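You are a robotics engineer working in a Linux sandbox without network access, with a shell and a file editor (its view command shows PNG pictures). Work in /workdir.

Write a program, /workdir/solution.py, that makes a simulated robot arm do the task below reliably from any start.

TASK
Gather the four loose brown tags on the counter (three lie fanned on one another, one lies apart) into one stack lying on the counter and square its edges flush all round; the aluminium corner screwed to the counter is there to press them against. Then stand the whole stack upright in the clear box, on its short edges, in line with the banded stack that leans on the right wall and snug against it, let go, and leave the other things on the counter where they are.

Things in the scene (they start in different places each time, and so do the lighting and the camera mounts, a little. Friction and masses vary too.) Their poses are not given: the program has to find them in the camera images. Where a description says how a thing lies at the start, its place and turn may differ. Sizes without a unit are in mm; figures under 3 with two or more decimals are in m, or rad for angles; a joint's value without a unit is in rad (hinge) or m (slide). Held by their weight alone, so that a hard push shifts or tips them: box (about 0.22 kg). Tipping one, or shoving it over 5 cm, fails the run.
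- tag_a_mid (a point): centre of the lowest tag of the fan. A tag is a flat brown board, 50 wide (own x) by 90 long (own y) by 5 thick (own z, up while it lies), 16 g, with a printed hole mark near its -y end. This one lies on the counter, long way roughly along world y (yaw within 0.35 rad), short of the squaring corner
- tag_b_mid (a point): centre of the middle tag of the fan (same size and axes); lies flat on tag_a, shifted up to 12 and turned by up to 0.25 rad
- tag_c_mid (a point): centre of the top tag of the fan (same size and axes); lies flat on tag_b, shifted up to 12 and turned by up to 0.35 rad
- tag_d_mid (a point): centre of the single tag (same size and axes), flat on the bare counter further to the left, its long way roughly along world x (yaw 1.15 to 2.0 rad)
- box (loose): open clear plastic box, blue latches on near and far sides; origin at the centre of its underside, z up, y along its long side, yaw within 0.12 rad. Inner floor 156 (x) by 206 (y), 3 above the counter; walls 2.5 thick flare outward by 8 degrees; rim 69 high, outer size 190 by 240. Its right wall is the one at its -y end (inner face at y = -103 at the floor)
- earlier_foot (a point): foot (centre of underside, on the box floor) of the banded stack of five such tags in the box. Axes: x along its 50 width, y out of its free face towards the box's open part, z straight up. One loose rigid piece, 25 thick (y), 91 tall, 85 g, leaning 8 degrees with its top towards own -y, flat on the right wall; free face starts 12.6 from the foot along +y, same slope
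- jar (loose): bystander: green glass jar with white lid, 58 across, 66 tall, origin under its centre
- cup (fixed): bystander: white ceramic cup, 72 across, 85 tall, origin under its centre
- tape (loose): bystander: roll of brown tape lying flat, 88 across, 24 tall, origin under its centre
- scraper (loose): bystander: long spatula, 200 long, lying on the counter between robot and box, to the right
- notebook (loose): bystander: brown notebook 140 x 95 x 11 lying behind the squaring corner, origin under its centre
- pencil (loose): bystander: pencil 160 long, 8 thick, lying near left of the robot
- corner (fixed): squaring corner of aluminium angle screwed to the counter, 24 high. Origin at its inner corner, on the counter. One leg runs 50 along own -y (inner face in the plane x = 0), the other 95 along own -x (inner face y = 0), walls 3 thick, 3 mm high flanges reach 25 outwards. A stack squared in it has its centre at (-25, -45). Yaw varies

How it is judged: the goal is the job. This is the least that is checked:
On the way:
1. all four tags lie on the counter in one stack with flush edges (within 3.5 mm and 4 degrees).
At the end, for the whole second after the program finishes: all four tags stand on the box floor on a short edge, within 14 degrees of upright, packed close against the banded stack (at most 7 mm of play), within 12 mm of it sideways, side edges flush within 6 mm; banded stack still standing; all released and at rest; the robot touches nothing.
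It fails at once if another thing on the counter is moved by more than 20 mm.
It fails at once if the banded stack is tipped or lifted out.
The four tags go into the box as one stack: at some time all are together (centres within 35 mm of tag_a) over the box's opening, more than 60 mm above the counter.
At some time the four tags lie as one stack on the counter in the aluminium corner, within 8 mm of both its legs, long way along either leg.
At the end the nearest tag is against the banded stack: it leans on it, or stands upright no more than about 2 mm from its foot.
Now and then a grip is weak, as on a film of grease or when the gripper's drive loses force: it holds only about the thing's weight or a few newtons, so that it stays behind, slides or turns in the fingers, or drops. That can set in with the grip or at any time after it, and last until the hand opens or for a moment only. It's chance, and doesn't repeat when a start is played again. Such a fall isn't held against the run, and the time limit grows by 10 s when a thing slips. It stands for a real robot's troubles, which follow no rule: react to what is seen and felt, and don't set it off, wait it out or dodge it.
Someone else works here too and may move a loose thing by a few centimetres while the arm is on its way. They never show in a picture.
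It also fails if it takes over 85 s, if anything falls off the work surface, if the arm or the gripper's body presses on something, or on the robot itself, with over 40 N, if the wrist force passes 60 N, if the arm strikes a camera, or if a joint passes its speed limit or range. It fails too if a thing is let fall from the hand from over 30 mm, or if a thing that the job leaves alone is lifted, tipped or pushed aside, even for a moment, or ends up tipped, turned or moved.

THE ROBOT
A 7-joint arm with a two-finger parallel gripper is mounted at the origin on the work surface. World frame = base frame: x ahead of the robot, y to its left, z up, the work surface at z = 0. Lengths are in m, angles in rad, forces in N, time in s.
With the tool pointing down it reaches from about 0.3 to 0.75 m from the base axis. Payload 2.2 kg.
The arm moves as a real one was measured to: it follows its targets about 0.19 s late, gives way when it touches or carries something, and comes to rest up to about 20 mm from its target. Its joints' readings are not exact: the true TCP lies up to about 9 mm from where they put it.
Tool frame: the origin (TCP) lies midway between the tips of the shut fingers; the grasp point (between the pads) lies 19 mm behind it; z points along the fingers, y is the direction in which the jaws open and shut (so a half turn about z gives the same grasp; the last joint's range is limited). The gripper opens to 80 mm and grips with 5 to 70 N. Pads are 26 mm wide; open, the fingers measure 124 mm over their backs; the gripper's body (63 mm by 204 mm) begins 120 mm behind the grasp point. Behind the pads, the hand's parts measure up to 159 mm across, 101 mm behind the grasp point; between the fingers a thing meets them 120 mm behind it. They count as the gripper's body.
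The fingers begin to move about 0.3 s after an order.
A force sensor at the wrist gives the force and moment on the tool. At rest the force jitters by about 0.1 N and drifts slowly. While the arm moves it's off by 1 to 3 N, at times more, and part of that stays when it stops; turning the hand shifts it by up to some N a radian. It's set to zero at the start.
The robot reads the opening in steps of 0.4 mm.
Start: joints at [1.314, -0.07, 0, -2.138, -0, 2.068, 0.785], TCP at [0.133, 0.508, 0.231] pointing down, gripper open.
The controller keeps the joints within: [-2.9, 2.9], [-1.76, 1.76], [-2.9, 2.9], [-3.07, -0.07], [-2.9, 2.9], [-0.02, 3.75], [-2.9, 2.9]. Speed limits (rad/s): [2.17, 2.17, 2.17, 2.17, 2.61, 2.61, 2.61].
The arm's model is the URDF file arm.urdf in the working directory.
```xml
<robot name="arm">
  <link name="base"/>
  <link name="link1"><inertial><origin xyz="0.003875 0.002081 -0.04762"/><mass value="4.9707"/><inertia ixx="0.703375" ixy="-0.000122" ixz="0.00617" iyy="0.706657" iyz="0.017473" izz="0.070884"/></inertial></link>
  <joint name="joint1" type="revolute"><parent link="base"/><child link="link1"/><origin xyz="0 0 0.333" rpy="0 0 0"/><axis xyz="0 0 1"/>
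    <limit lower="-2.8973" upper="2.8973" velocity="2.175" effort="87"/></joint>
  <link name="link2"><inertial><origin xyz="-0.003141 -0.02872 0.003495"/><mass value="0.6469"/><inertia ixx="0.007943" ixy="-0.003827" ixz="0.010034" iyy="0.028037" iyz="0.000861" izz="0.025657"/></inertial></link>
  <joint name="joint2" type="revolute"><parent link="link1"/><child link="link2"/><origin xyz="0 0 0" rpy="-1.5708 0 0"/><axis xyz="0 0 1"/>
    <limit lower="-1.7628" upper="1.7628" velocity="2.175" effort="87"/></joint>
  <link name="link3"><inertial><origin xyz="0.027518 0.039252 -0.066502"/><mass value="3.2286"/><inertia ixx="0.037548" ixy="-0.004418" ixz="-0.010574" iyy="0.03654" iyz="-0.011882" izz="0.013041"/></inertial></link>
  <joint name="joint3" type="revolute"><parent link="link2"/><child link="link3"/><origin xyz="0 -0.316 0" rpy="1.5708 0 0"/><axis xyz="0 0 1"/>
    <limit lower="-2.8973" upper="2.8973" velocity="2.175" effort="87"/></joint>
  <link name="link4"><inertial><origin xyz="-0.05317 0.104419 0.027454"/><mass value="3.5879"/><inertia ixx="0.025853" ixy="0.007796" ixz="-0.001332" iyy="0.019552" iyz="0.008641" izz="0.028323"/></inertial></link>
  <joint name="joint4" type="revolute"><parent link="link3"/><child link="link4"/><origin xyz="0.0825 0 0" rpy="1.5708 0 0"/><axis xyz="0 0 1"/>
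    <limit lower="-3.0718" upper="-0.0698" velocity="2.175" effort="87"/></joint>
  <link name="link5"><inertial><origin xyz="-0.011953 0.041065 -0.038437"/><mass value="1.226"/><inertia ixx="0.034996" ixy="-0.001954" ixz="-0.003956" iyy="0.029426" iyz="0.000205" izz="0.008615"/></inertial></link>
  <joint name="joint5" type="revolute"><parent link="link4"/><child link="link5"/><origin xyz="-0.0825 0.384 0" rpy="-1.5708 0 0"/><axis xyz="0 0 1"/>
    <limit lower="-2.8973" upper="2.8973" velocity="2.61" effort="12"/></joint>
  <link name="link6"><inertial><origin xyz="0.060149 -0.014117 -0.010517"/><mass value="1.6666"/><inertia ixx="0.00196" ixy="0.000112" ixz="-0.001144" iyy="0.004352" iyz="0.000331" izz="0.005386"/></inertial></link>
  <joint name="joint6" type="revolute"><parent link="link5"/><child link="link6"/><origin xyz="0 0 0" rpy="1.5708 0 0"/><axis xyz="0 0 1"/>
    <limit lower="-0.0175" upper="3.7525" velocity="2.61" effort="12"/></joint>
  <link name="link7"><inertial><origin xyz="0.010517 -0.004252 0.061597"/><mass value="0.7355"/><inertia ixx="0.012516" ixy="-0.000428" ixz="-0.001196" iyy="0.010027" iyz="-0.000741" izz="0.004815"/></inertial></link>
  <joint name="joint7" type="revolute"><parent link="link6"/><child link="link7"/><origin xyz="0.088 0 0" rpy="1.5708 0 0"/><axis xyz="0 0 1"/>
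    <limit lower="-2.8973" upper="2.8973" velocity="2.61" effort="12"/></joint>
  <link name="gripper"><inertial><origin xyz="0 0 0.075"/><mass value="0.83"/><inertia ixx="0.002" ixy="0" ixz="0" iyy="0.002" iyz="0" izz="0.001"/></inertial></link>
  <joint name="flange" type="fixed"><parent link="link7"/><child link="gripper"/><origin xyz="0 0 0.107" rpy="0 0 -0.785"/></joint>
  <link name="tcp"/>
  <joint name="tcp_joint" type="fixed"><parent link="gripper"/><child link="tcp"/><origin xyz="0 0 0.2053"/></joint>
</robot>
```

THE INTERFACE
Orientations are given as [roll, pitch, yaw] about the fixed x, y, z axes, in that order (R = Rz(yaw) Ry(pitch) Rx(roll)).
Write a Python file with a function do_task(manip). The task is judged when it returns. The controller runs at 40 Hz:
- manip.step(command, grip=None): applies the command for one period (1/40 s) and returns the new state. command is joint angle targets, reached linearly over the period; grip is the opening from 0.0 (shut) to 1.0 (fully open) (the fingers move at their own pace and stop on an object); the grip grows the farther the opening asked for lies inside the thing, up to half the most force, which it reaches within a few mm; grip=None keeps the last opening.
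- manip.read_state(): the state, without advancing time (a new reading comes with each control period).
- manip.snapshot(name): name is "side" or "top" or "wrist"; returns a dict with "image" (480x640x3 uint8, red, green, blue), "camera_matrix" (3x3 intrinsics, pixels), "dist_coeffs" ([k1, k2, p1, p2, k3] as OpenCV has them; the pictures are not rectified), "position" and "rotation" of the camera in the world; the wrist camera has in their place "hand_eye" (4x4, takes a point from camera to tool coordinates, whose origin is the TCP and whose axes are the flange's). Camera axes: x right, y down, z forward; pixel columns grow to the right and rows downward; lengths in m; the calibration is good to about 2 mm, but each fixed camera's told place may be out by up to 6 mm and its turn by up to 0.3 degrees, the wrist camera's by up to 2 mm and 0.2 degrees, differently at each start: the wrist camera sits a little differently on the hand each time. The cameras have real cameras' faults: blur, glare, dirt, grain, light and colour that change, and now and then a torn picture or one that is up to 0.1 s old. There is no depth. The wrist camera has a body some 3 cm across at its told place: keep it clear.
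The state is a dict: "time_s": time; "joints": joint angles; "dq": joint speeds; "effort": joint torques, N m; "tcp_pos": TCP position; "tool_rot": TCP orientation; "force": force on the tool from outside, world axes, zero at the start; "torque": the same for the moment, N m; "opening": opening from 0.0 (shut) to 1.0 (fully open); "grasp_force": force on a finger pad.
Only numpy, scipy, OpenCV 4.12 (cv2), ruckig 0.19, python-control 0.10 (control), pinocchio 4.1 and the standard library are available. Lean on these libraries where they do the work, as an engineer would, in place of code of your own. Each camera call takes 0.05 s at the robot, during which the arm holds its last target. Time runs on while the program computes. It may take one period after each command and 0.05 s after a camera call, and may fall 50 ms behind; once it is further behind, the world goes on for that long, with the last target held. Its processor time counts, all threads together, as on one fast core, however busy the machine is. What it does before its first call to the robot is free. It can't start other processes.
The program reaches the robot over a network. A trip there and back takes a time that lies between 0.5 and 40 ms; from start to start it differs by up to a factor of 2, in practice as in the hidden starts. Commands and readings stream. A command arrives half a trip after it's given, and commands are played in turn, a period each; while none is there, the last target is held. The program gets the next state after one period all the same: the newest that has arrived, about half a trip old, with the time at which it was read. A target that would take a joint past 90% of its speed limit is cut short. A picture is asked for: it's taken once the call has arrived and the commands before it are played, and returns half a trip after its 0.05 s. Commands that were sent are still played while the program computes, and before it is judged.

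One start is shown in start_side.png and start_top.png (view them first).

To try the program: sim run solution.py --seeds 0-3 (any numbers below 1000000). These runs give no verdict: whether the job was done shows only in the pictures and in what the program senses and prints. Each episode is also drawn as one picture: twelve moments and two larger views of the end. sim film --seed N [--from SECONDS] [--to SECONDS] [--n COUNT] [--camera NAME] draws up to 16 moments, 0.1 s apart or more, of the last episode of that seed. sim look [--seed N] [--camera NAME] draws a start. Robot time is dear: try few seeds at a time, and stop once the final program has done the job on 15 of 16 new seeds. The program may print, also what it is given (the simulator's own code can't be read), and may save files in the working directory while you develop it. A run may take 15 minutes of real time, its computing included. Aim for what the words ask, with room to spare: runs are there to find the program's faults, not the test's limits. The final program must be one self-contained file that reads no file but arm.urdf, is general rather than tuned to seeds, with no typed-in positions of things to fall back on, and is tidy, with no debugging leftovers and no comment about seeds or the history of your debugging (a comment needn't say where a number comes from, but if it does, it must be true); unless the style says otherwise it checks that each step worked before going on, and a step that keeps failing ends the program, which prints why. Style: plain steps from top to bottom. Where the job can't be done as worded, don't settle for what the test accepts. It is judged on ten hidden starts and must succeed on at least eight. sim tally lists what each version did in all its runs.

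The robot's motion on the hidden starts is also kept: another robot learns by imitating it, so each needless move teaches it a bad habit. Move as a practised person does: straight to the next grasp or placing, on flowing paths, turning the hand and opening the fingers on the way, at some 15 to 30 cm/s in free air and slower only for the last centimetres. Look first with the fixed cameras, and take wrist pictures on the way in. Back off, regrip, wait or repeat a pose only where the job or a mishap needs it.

View /workdir/start_side.png

View /workdir/start_top.png

```bash
cd /workdir; ls -la; sim --help; sim run --help; sim look --help; sim film --help; nproc; python3 -c "import cv2,scipy,pinocchio;print(cv2.__version__)"; python3 -c "import matplotlib"
```

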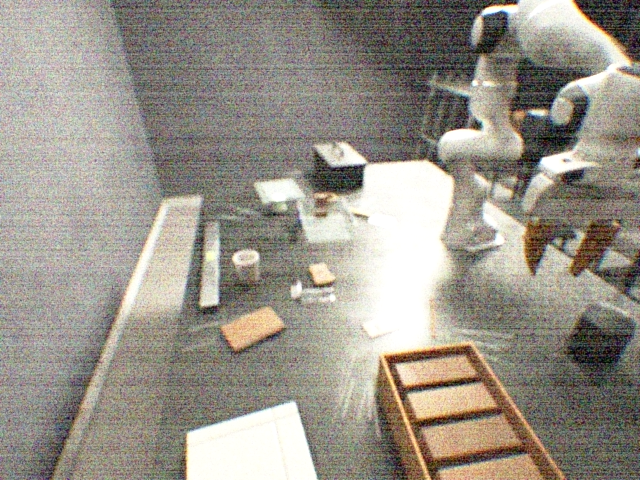

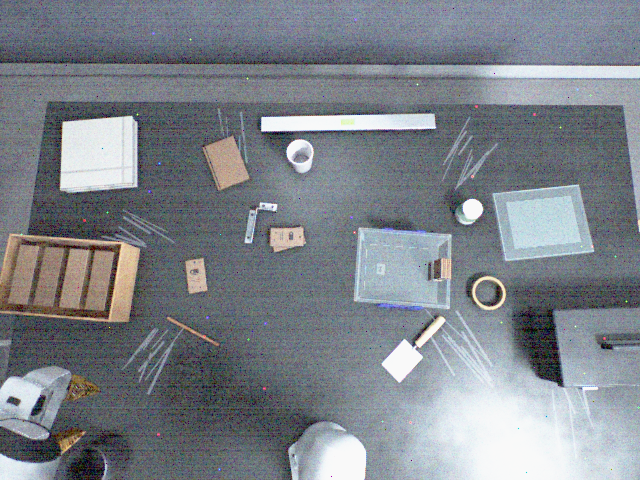

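```text
total 1328
drwxr-xr-x  3 agent agent   4096 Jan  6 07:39 .
drwxr-xr-x 23 root  root    4096 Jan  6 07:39 ..
-rw-r--r--  1 agent agent   3568 Jan  1  1970 arm.urdf
drwxr-xr-x  2 agent agent   4096 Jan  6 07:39 pics
-rw-r--r--  1 agent agent 683515 Jan  1  1970 start_side.png
-rw-r--r--  1 agent agent 657658 Jan  1  1970 start_top.png
usage: sim [-h] {run,look,film,tally} ...

positional arguments:
  {run,look,film,tally}

options:
  -h, --help            show this help message and exit
usage: sim run [-h] [--seeds SEEDS] [--film] program

positional arguments:
  program

options:
  -h, --help     show this help message and exit
  --seeds SEEDS
  --film
usage: sim look [-h] [--seed SEED] [--camera CAMERA]

options:
  -h, --help       show this help message and exit
  --seed SEED
  --camera CAMERA
usage: sim film [-h] [--seed SEED] [--from START] [--to STOP] [--n N]
                [--camera CAMERA]

options:
  -h, --help       show this help message and exit
  --seed SEED
  --from START
  --to STOP
  --n N
  --camera CAMERA
4
4.12.0
```

```bash
cd /workdir; ls pics; sim tally; for s in 1 2 3; do sim look --seed $s --camera top; done; sim look --seed 1 --camera wrist; sim look --seed 1; ls pics; cat arm.urdf | head -5
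```

```text
no runs yet
picture: /workdir/pics/look_1.png
picture: /workdir/pics/look_2.png
picture: /workdir/pics/look_3.png
picture: /workdir/pics/look_4.png
picture: /workdir/pics/look_5.png
look_1.png
look_2.png
look_3.png
look_4.png
look_5.png
<robot name="arm">
  <link name="base"/>
  <link name="link1"><inertial><origin xyz="0.003875 0.002081 -0.04762"/><mass value="4.9707"/><inertia ixx="0.703375" ixy="-0.000122" ixz="0.00617" iyy="0.706657" iyz="0.017473" izz="0.070884"/></inertial></link>
  <joint name="joint1" type="revolute"><parent link="base"/><child link="link1"/><origin xyz="0 0 0.333" rpy="0 0 0"/><axis xyz="0 0 1"/>
    <limit lower="-2.8973" upper="2.8973" velocity="2.175" effort="87"/></joint>
```

```bash
cd /workdir; mkdir -p dev data; cat > dev/probe0.py <<'E'
import numpy as np, pickle, time, os
def do_task(m):
    s=m.read_state(); print(s)
    out={}
    for n in ['top','side','wrist']:
        out[n]=[m.snapshot(n) for i in range(4)]
        d=out[n][0]
        print(n,{k:v for k,v in d.items() if k!='image'})
    print(m.read_state()['time_s'], os.getcwd())
    pickle.dump(out,open('/workdir/data/p0_%d.pkl'%int(time.time()*10%1e7),'wb'))
E
time sim run dev/probe0.py --seeds 0-3; ls data pics
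```

View /workdir/pics/look_1.png

View /workdir/pics/look_2.png

View /workdir/pics/look_4.png

View /workdir/pics/look_5.png

```text
seed 0: ran (1.98 s)
  peaks (forces smoothed over 0.04 s; joint_speed as a share of its limit): {'wrist_N': 0.05, 'joint_speed': 0.0}
  printed:
    {'time_s': 0.0, 'joints': array([ 1.31398700e+00, -6.49180374e-02,  2.46288600e-05, -2.14127036e+00,
           -2.47055948e-07,  2.06737835e+00,  7.85024405e-01]), 'dq': array([-0.00138296, -0.00077971, -0.00095499,  0.00032202,  0.0006835 ,
            0.00163486,  0.00020347]), 'effort': array([ -0.03002413, -28.97119592,  -0.04918745,  23.58000342,
             0.55177444,   2.66239973,   0.07615056]), 'tcp_pos': array([0.13281194, 0.50579196, 0.22682003]), 'tool_rot': array([3.14159062, 0.00897396, 1.31398728]), 'force': array([0., 0., 0.]), 'torque': array([-0.00294334, -0.00190386, -0.00442725]), 'grasp_force': 0.0, 'opening': 0.9991304347826087}
    top {'camera_matrix': array([[427.635,   0.   , 318.22 ],
           [  0.   , 427.635, 239.32 ],
           [  0.   ,   0.   ,   1.   ]]), 'dist_coeffs': array([0., 0., 0., 0., 0.]), 'position': array([0.3027394 , 0.0055035 , 1.15997623]), 'rotation': array([-2.93251295e+00,  2.24540258e-03, -1.59637681e+00])}
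    side {'camera_matrix': array([[349.34666667,   0.        , 323.38      ],
           [  0.        , 349.34666667, 243.48666667],
           [  0.        ,   0.        ,   1.        ]]), 'dist_coeffs': array([0., 0., 0., 0., 0.]), 'position': array([0.74694337, 0.96323977, 0.62763871]), 'rotation': array([-2.1103004 , -0.01800658,  2.94208771])}
    wrist {'camera_matrix': array([[489.59,   0.  , 316.41],
           [  0.  , 489.59, 217.19],
           [  0.  ,   0.  ,   1.  ]]), 'dist_coeffs': array([0., 0., 0., 0., 0.]), 'hand_eye': array([[ 4.19076410e-04, -9.66238009e-01, -2.57650798e-01,
             7.65874701e-02],
           [ 9.99999897e-01,  4.50329801e-04, -6.22913008e-05,
             6.14770616e-03],
           [ 1.76216055e-04, -2.57650745e-01,  9.66238098e-01,
            -1.85910216e-01],
           [ 0.00000000e+00,  0.00000000e+00,  0.00000000e+00,
             1.00000000e+00]])}
    0.6833 /workdir
seed 1: ran (1.97 s)
  peaks (forces smoothed over 0.04 s; joint_speed as a share of its limit): {'wrist_N': 0.05, 'joint_speed': 0.0}
  printed:
    {'time_s': 0.0, 'joints': array([ 1.31400259e+00, -6.49037576e-02,  2.89879131e-06, -2.14128586e+00,
            4.15458354e-06,  2.06741957e+00,  7.84993607e-01]), 'dq': array([-0.00115939, -0.00021193,  0.00196188,  0.00164464,  0.00087541,
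            0.00047437,  0.00064148]), 'effort': array([-2.58069590e-02, -2.89398162e+01, -3.41020732e-02,  2.36173575e+01,
            5.79727104e-01,  2.67445175e+00,  7.56592344e-02]), 'tcp_pos': array([0.1328151 , 0.50579606, 0.22680892]), 'tool_rot': array([-3.14158915,  0.00896254,  1.31400989]), 'force': array([0., 0., 0.]), 'torque': array([ 0.00436886, -0.00999574,  0.00295734]), 'grasp_force': 0.0, 'opening': 0.9991304347826087}
    top {'camera_matrix': array([[427.635,   0.   , 318.22 ],
           [  0.   , 427.635, 239.32 ],
           [  0.   ,   0.   ,   1.   ]]), 'dist_coeffs': array([0., 0., 0., 0., 0.]), 'position': array([0.28523338, 0.01607605, 1.18103563]), 'rotation': array([-2.92475644,  0.00959655, -1.61092501])}
    side {'camera_matrix': array([[349.34666667,   0.        , 323.38      ],
           [  0.        , 349.34666667, 243.48666667],
           [  0.        ,   0.        ,   1.        ]]), 'dist_coeffs': array([0., 0., 0., 0., 0.]), 'position': array([0.74651007, 0.97756867, 0.64205706]), 'rotation': array([-2.11888035,  0.01929489,  2.91566236])}
    wrist {'camera_matrix': array([[489.59,   0.  , 316.41],
           [  0.  , 489.59, 217.19],
           [  0.  ,   0.  ,   1.  ]]), 'dist_coeffs': array([0., 0., 0., 0., 0.]), 'hand_eye': array([[ 4.19076410e-04, -9.66238009e-01, -2.57650798e-01,
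             7.65873551e-02],
           [ 9.99999897e-01,  4.50329801e-04, -6.22913008e-05,
             6.14893869e-03],
           [ 1.76216055e-04, -2.57650745e-01,  9.66238098e-01,
            -1.85911273e-01],
           [ 0.00000000e+00,  0.00000000e+00,  0.00000000e+00,
             1.00000000e+00]])}
    0.6667 /workdir
seed 2: ran (1.97 s)
  peaks (forces smoothed over 0.04 s; joint_speed as a share of its limit): {'wrist_N': 0.05, 'joint_speed': 0.0}
  printed:
    {'time_s': 0.0, 'joints': array([ 1.31402356e+00, -6.49032242e-02,  1.29203119e-05, -2.14127181e+00,
           -1.27979350e-05,  2.06743207e+00,  7.85003991e-01]), 'dq': array([ 0.00109894,  0.00039806,  0.0012274 , -0.00079256,  0.00068668,
           -0.00030572,  0.00016889]), 'effort': array([ -0.03059023, -28.96861922,  -0.08100155,  23.57966114,
             0.56037125,   2.66452943,   0.04220842]), 'tcp_pos': array([0.13280582, 0.50580869, 0.22681619]), 'tool_rot': array([3.14158058, 0.00893651, 1.31403855]), 'force': array([0., 0., 0.]), 'torque': array([ 0.00110028,  0.00574024, -0.00312635]), 'grasp_force': 0.0, 'opening': 0.9991304347826087}
    top {'camera_matrix': array([[427.635,   0.   , 318.22 ],
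           [  0.   , 427.635, 239.32 ],
           [  0.   ,   0.   ,   1.   ]]), 'dist_coeffs': array([0., 0., 0., 0., 0.]), 'position': array([0.29666277, 0.03303136, 1.18634503]), 'rotation': array([-2.92769446e+00, -2.35822683e-03, -1.67600811e+00])}
    side {'camera_matrix': array([[349.34666667,   0.        , 323.38      ],
           [  0.        , 349.34666667, 243.48666667],
           [  0.        ,   0.        ,   1.        ]]), 'dist_coeffs': array([0., 0., 0., 0., 0.]), 'position': array([0.74278352, 0.98149992, 0.66381371]), 'rotation': array([-2.13061216, -0.00360054,  2.9562305 ])}
    wrist {'camera_matrix': array([[489.59,   0.  , 316.41],
           [  0.  , 489.59, 217.19],
           [  0.  ,   0.  ,   1.  ]]), 'dist_coeffs': array([0., 0., 0., 0., 0.]), 'hand_eye': array([[ 4.19076410e-04, -9.66238009e-01, -2.57650798e-01,
             7.65867378e-02],
           [ 9.99999897e-01,  4.50329801e-04, -6.22913008e-05,
             6.14955188e-03],
           [ 1.76216055e-04, -2.57650745e-01,  9.66238098e-01,
            -1.85912104e-01],
           [ 0.00000000e+00,  0.00000000e+00,  0.00000000e+00,
             1.00000000e+00]])}
    0.675 /workdir
seed 3: ran (1.98 s)
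  peaks (forces smoothed over 0.04 s; joint_speed as a share of its limit): {'wrist_N': 0.05, 'joint_speed': 0.0}
  printed:
    {'time_s': 0.0, 'joints': array([ 1.31400845e+00, -6.49060279e-02, -2.64259981e-06, -2.14127358e+00,
            2.51259020e-05,  2.06741136e+00,  7.85008905e-01]), 'dq': array([ 3.00901742e-04,  6.99798134e-04,  9.47194972e-06, -4.36593471e-04,
           -5.40216018e-05, -1.61635272e-03, -3.04847174e-05]), 'effort': array([ 1.26837235e-03, -2.89552190e+01, -6.46185448e-02,  2.35510035e+01,
            5.59555438e-01,  2.68274301e+00,  8.22083172e-02]), 'tcp_pos': array([0.13281092, 0.50580017, 0.22681508]), 'tool_rot': array([-3.14157058,  0.00895619,  1.31398493]), 'force': array([0., 0., 0.]), 'torque': array([-0.00290766, -0.00404218, -0.00618119]), 'grasp_force': 0.0, 'opening': 0.9991304347826087}
    top {'camera_matrix': array([[427.635,   0.   , 318.22 ],
           [  0.   , 427.635, 239.32 ],
           [  0.   ,   0.   ,   1.   ]]), 'dist_coeffs': array([0., 0., 0., 0., 0.]), 'position': array([0.30969249, 0.01623311, 1.18725536]), 'rotation': array([-2.9593179 ,  0.00608766, -1.54774432])}
    side {'camera_matrix': array([[349.34666667,   0.        , 323.38      ],
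           [  0.        , 349.34666667, 243.48666667],
           [  0.        ,   0.        ,   1.        ]]), 'dist_coeffs': array([0., 0., 0., 0., 0.]), 'position': array([0.72648981, 0.98709411, 0.62833427]), 'rotation': array([-2.08472718, -0.00656758,  2.94439575])}
    wrist {'camera_matrix': array([[489.59,   0.  , 316.41],
           [  0.  , 489.59, 217.19],
           [  0.  ,   0.  ,   1.  ]]), 'dist_coeffs': array([0., 0., 0., 0., 0.]), 'hand_eye': array([[ 4.19076410e-04, -9.66238009e-01, -2.57650798e-01,
             7.65868806e-02],
           [ 9.99999897e-01,  4.50329801e-04, -6.22913008e-05,
             6.14817799e-03],
           [ 1.76216055e-04, -2.57650745e-01,  9.66238098e-01,
            -1.85910921e-01],
           [ 0.00000000e+00,  0.00000000e+00,  0.00000000e+00,
             1.00000000e+00]])}
    0.6833 /workdir
4 run
data:
p0_2212184.pkl
p0_2212188.pkl
p0_2212195.pkl
p0_2212201.pkl

pics:
look_1.png
look_2.png
look_3.png
look_4.png
look_5.png

real	0m13.061s
user	0m0.035s
sys	0m0.008s
```

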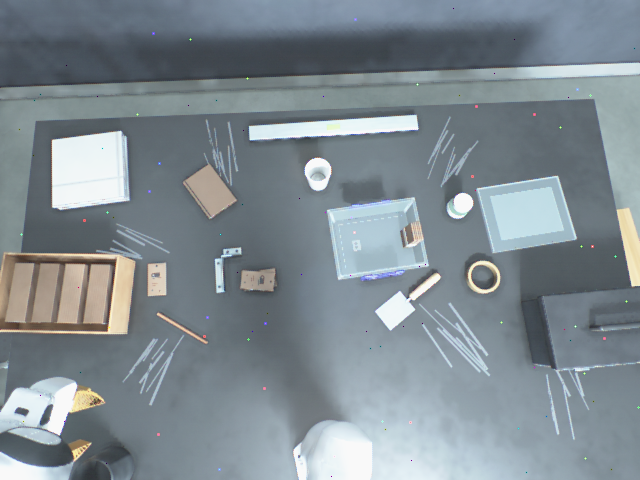

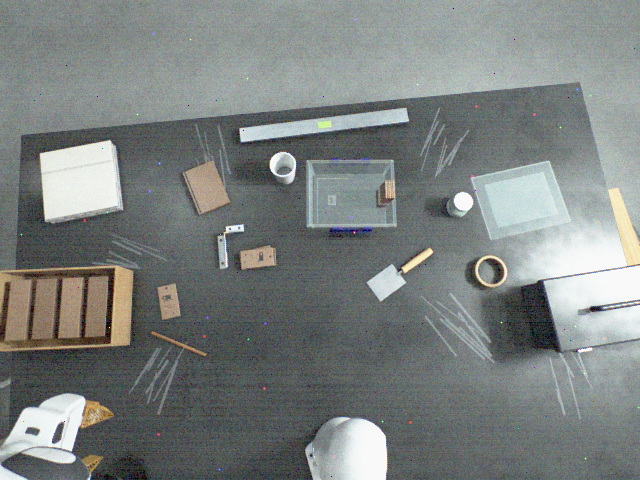

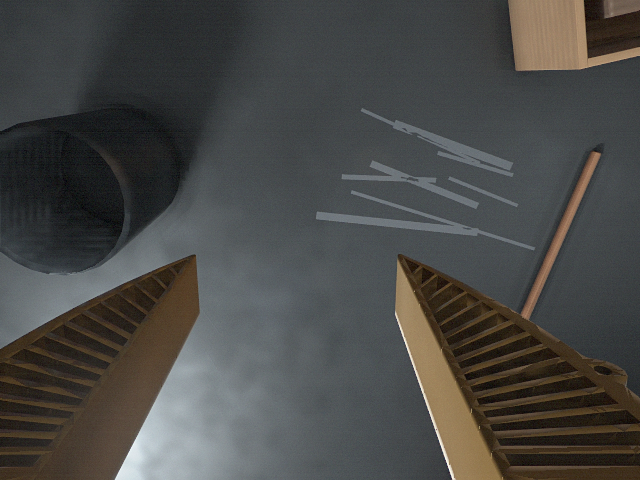

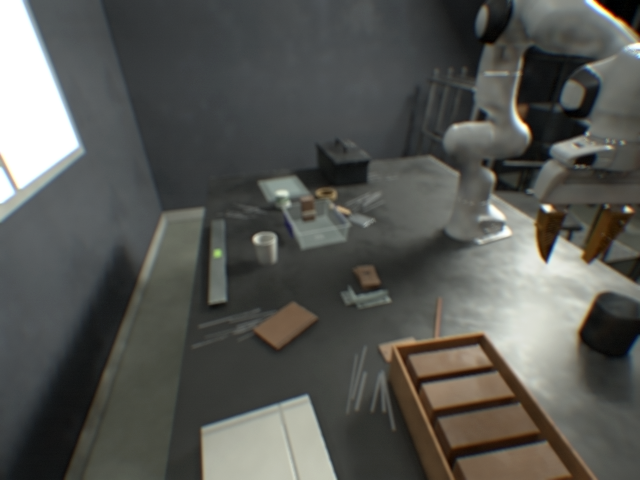

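```bash
cd /workdir; cat > dev/rect.py <<'E'
import numpy as np, pickle, glob, cv2
from scipy.spatial.transform import Rotation as Rot
ims=[]
for f in sorted(glob.glob('data/p0_*.pkl')):
    o=pickle.load(open(f,'rb'))
    d=o['top'][0]
    img=np.median([x['image'] for x in o['top']],0).astype(np.uint8)
    R=Rot.from_euler('xyz',d['rotation']).as_matrix(); p=d['position'];K=d['camera_matrix']
    xs=np.arange(0.80,0.28,-0.001); ys=np.arange(0.55,-0.40,-0.001)
    X,Y=np.meshgrid(xs,ys,indexing='ij')
    P=np.stack([X,Y,X*0+0.005],-1)
    c=(P-p)@R
    u=c[...,0]/c[...,2]*K[0,0]+K[0,2]; v=c[...,1]/c[...,2]*K[0,0]+K[1,2]
    r=cv2.remap(img,u.astype('f4'),v.astype('f4'),cv2.INTER_CUBIC)
    for x in np.arange(.3,.8,.1):
        i=int((0.8-x)*1000); cv2.line(r,(0,i),(15,i),(255,255,0)); cv2.putText(r,'%.1f'%x,(16,i),0,.4,(255,255,0))
    for y in np.arange(-.3,.55,.1):
        i=int((0.55-y)*1000); cv2.line(r,(i,0),(i,15),(255,255,0)); cv2.putText(r,'%.1f'%y,(i,26),0,.4,(255,255,0))
    ims.append(r)
cv2.imwrite('pics/r.png',np.vstack([np.hstack(ims[:2]),np.hstack(ims[2:4])])[...,::-1])
E
python3 dev/rect.py
```

View /workdir/pics/r.png

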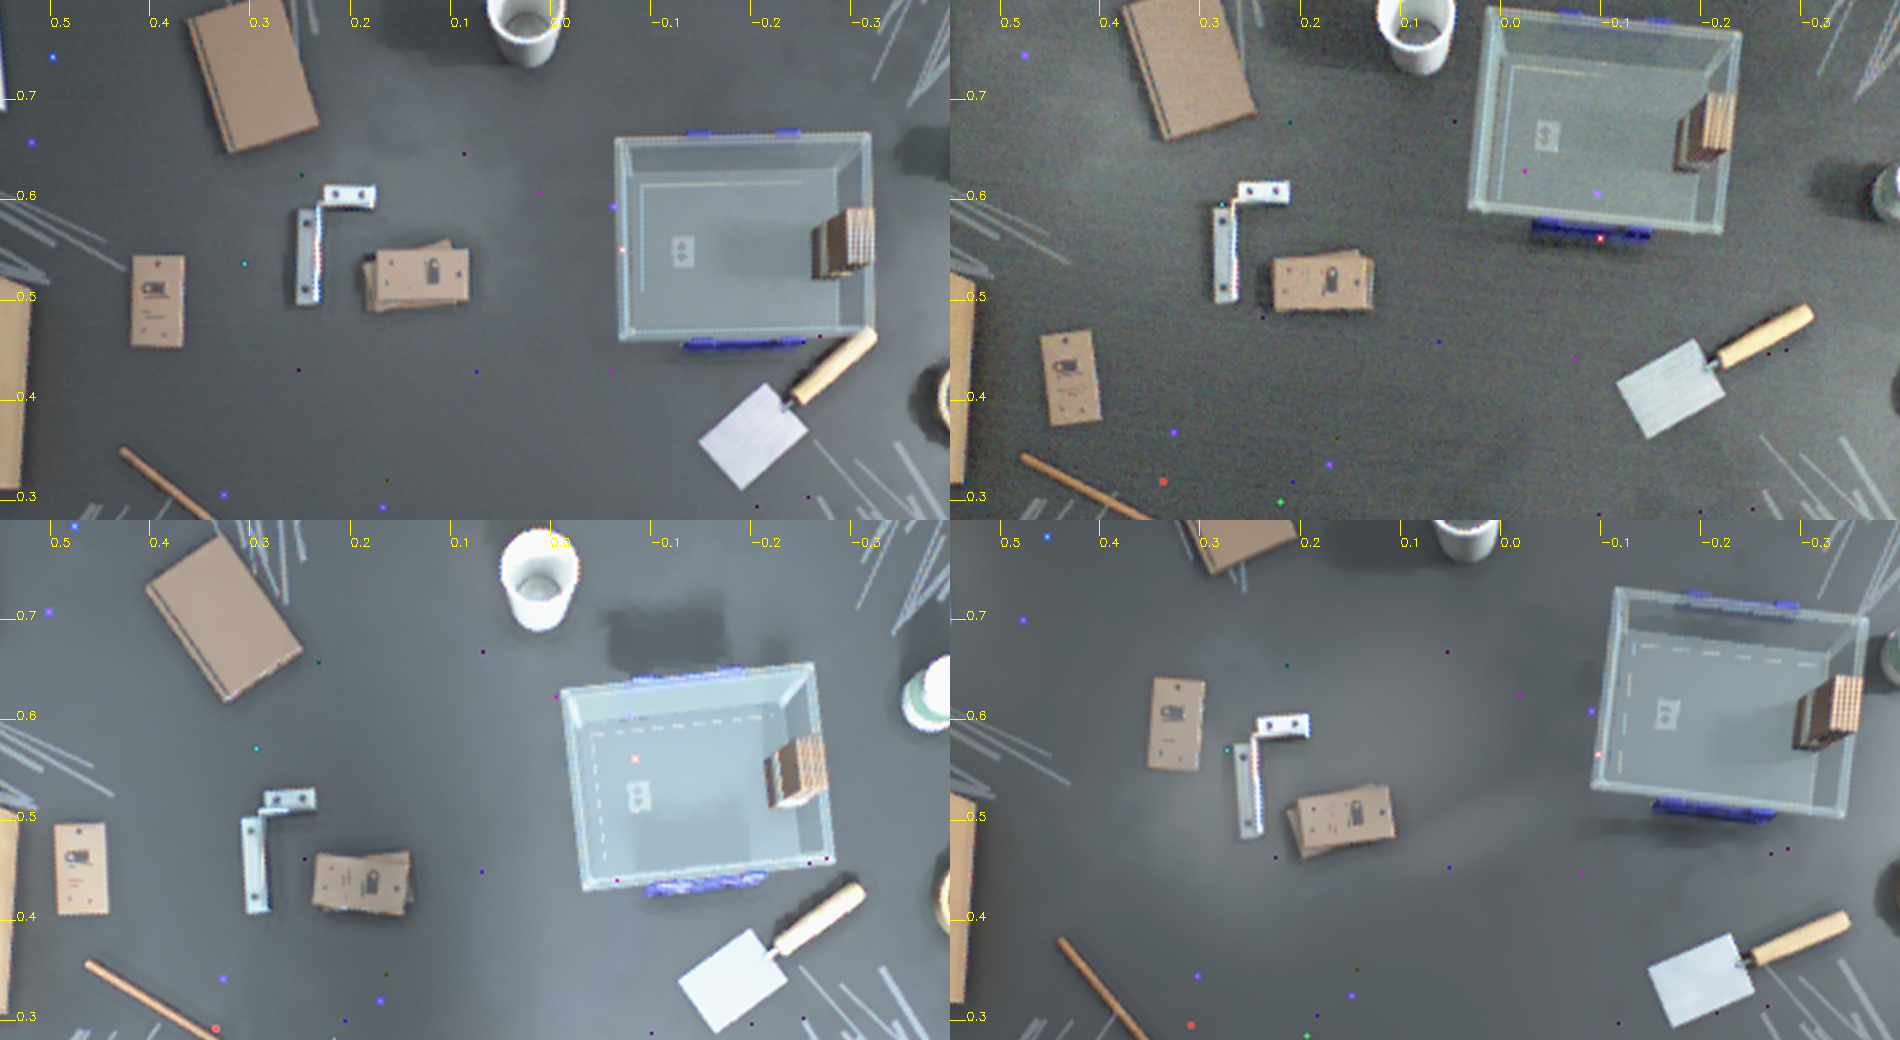

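```bash
cd /workdir; cat > dev/rec.py <<'E'

# ---- development recorder (appended to the program under test) ----
import pickle as _pk, time as _tm, traceback as _tb
class _Rec:
    def __init__(s,m): s.m=m; s.log=[]; s.pics=[]; s.grip=1.0
    def step(s,c,grip=None):
        st=s.m.step(c,grip)
        if grip is not None: s.grip=grip
        s.log.append((np.array(c),s.grip,st)); return st
    def read_state(s): return s.m.read_state()
    def snapshot(s,n):
        a=s.m.read_state(); d=s.m.snapshot(n); s.pics.append((n,d,a,s.m.read_state(),len(s.log))); return d
_inner=do_task
def do_task(m):
    r=_Rec(m)
    try: _inner(r)
    except Exception: print(_tb.format_exc())
    finally:
        import os
        f='/workdir/data/r%07d.pkl'%int(_tm.time()*10%1e7)
        _pk.dump((r.log,r.pics,globals().get('_DBG')),open(f,'wb')); print('LOG',f)
E
cat > dev/base.py <<'E'
import numpy as np, pinocchio as pin, cv2
from scipy.spatial.transform import Rotation as Rot
M=pin.buildModelFromUrdf('/workdir/arm.urdf'); D=M.createData(); TCP=M.getFrameId('tcp')
def fk(q):
    pin.framesForwardKinematics(M,D,q); T=D.oMf[TCP]; return T.translation.copy(),T.rotation.copy()
def jac(q): return pin.computeFrameJacobian(M,D,q,TCP,pin.LOCAL_WORLD_ALIGNED).copy()
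def ik(p,R,q,n=4):
    q=q.copy()
    for i in range(n):
        p0,R0=fk(q); e=np.r_[p-p0,pin.log3(R@R0.T)]; J=jac(q)
        Ji=J.T@np.linalg.inv(J@J.T+1e-6*np.eye(6)); z=np.zeros(7); z[2]=-0.02*q[2]
        q+=Ji@e+z-Ji@(J@z)
    return q
def hand(yaw,tilt=0):
    return Rot.from_euler('ZYX',[yaw,-tilt,np.pi]).as_matrix()
class A:
    def __init__(s,m):
        s.m=m; s.st=m.read_state(); s.q=np.array(s.st['joints']); s.p,s.R=fk(s.q)
    def go(s,p,R,T,grip=None,stop=None):
        p0,R0=s.p,s.R; w=pin.log3(R@R0.T); n=int(T*40); p=np.array(p)
        for i in range(1,n+1):
            u=i/n; u=u**3*(10-15*u+6*u*u) if stop is None else u
            s.p=p0+(p-p0)*u; s.R=pin.exp3(w*u)@R0; s.q=ik(s.p,s.R,s.q); s.st=s.m.step(s.q,grip)
            if stop and stop(s.st): return True
    def wait(s,T,grip=None):
        for i in range(int(T*40)): s.st=s.m.step(s.q,grip)
    def rep(s,t):
        print(t,'t=%.2f'%s.st['time_s'],'cmd',np.round(s.p*1e3,1),'err',np.round((s.st['tcp_pos']-s.p)*1e3,1),'rot',np.round(np.degrees(pin.log3(fk(s.st['joints'])[1]@s.R.T)),2),'F',np.round(s.st['force'],1),'open %.1f'%(s.st['opening']*80),'gf %.1f'%s.st['grasp_force'])
E
cat > dev/p1.py <<'E'
def do_task(m):
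    a=A(m); m.snapshot('top')
    def look(t): a.wait(0.6); a.rep(t); m.snapshot('wrist')
    a.go([.5,.39,.12],hand(0),2.2); look('d high')
    a.go([.5,.39,.05],hand(0),1); look('d low')
    a.go([.52,.15,.10],hand(np.pi/2),2); look('fan')
    a.go([.52,.13,.05],hand(np.pi/2),1); look('fan low')
    a.go([.56,.15,.06],hand(np.pi/2,.75),1.5); look('tilt')
    m.snapshot('side')
    a.go([.56,-.18,.20],hand(np.pi/2,-.65),3); look('box')
    a.go([.56,-.20,.10],hand(np.pi/2,-.65),1.5); look('box low');m.snapshot('top');m.snapshot('side')
    a.go([.56,-.20,.2],hand(np.pi/2,0),1.5); look('box up')
    a.go([.42,.1,.04],hand(np.pi/2,0),2.5,grip=0.625); look('free')
    f0=a.st['force'][2]
    a.go([.42,.1,-.04],hand(np.pi/2,0),4,stop=lambda s:s['force'][2]-f0>8); look('touch')
    a.go([.42,.1,.04],hand(np.pi/2,0),1,grip=0); look('free')
    for d in [[.002,0,0],[.002,0,0],[-.004,0,0],[0,.005,0],[0,-.005,0],[.02,0,0],[-.02,0,0]]:
        a.go(a.p+d,a.R,.5); a.wait(.5); a.rep('small')
    m.snapshot('wrist')
    a.go([.42,.1,.04],hand(np.pi/2,.75),1.2,grip=0.625); look('free')
    f0=a.st['force'][2]
    a.go([.42,.1,-.04],a.R,4,stop=lambda s:s['force'][2]-f0>8); look('touch tilt')
    a.go([.42,.1,.06],a.R,1,grip=1); look('free')
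E
cat dev/base.py dev/p1.py dev/rec.py > dev/run.py; time sim run dev/run.py --seeds 0
```

```text
seed 0: ran (41.83 s, 0.05 s of it while the program computed)
  peaks (forces smoothed over 0.04 s; joint_speed as a share of its limit): {'wrist_N': 11.91, 'joint_speed': 0.79}
  printed:
    d high t=2.86 cmd [500. 390. 120.] err [-4.9 -6.9 -5.4] rot [-0.75  0.29  0.74] F [ 0.9 -1.   0. ] open 79.9 gf 0.0
    d low t=4.53 cmd [500. 390.  50.] err [-4.8 -3.5 -6. ] rot [-0.59  1.26  0.38] F [ 0.9 -0.7  0. ] open 79.9 gf 0.0
    fan t=7.18 cmd [520. 150. 100.] err [ 0.2  1.4 -8.8] rot [-0.45  1.25 -0.85] F [-0.6  0.3  0. ] open 79.9 gf 0.0
    fan low t=8.84 cmd [520. 130.  50.] err [-5.   0.3 -4.1] rot [-0.56  1.22 -0.74] F [-0.3  0.1  0.2] open 79.9 gf 0.0
    tilt t=11.00 cmd [560. 150.  60.] err [-5.9 -4.5 -7.8] rot [-1.63  0.78 -0.22] F [-0.1 -0.1  0.7] open 79.9 gf 0.0
    box t=14.72 cmd [ 560. -180.  200.] err [ -3.    4.6 -11.5] rot [1.38 0.55 0.4 ] F [-0.5 -0.2 -0.6] open 79.9 gf 0.0
    box low t=16.88 cmd [ 560. -200.  100.] err [-6.1  1.7 -4.6] rot [ 0.26  1.38 -0.44] F [-0.3 -0.2 -0.6] open 79.9 gf 0.0
    box up t=19.16 cmd [ 560. -200.  200.] err [-3.6 -2.4 -7.6] rot [-1.07  0.27 -0.65] F [-0.4  0.   0. ] open 79.9 gf 0.0
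    free t=22.32 cmd [420. 100.  40.] err [-3.5 -3.9 -1.6] rot [-0.56  1.19  0.78] F [-0.3  0.2  0.1] open 49.9 gf 0.0
    touch t=25.33 cmd [420. 100.  -7.] err [-3.6 -3.4  9.7] rot [-0.38  0.87  0.78] F [-4.3 -0.7 10.7] open 49.9 gf 5.3
    free t=26.99 cmd [420. 100.  40.] err [ 1.2 -2.8 -8.4] rot [-0.32  0.1   0.77] F [-0.6  0.2 -0.2] open 0.4 gf 0.0
    small t=28.05 cmd [422. 100.  40.] err [-0.7 -3.  -8.4] rot [-0.32  0.1   0.75] F [-0.5 -0.   0.1] open 0.4 gf 0.0
    small t=29.05 cmd [424. 100.  40.] err [-2.3 -3.2 -8.2] rot [-0.32  0.07  0.72] F [-0.6  0.3  0. ] open 0.4 gf 0.0
    small t=30.05 cmd [420. 100.  40.] err [ 1.4 -3.  -8.2] rot [-0.33  0.1   0.75] F [-0.3  0.5 -0.1] open 0.4 gf 0.0
    small t=31.05 cmd [420. 105.  40.] err [ 0.4 -3.5 -8.3] rot [-0.33  0.1   0.82] F [-0.5  0.3  0.1] open 0.4 gf 0.0
    small t=32.05 cmd [420. 100.  40.] err [ 1.  -1.  -8.2] rot [-0.34  0.1   0.49] F [-0.4 -0.   0.1] open 0.4 gf 0.0
    small t=33.05 cmd [440. 100.  40.] err [-4.6 -0.6 -4.1] rot [-0.29 -0.23  0.12] F [-0.4  0.2  0.4] open 0.4 gf 0.0
    small t=34.05 cmd [420. 100.  40.] err [ 2.5 -3.6 -8.8] rot [-0.51  0.74  0.12] F [-0.3  0.1  0.3] open 0.4 gf 0.0
    free t=35.92 cmd [420. 100.  40.] err [-6.6 -5.  -6.9] rot [-1.71  0.92  0.12] F [-0.6 -0.1  1.1] open 49.9 gf 0.0
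    touch tilt t=38.76 cmd [420.  100.   -3.5] err [-8.6 -0.6 10.2] rot [0.04 0.81 0.5 ] F [-4.8 -2.2 11.5] open 49.9 gf 5.1
    free t=40.42 cmd [420. 100.  60.] err [  4.7  -0.9 -10.7] rot [-0.48 -0.39  0.03] F [-0.3 -0.1  1. ] open 79.9 gf 0.0
    LOG /workdir/data/r2213817.pkl
seed 0 drawn, picture: /workdir/pics/film_5_0.png
1 run

real	1m1.094s
user	0m0.038s
sys	0m0.007s
```

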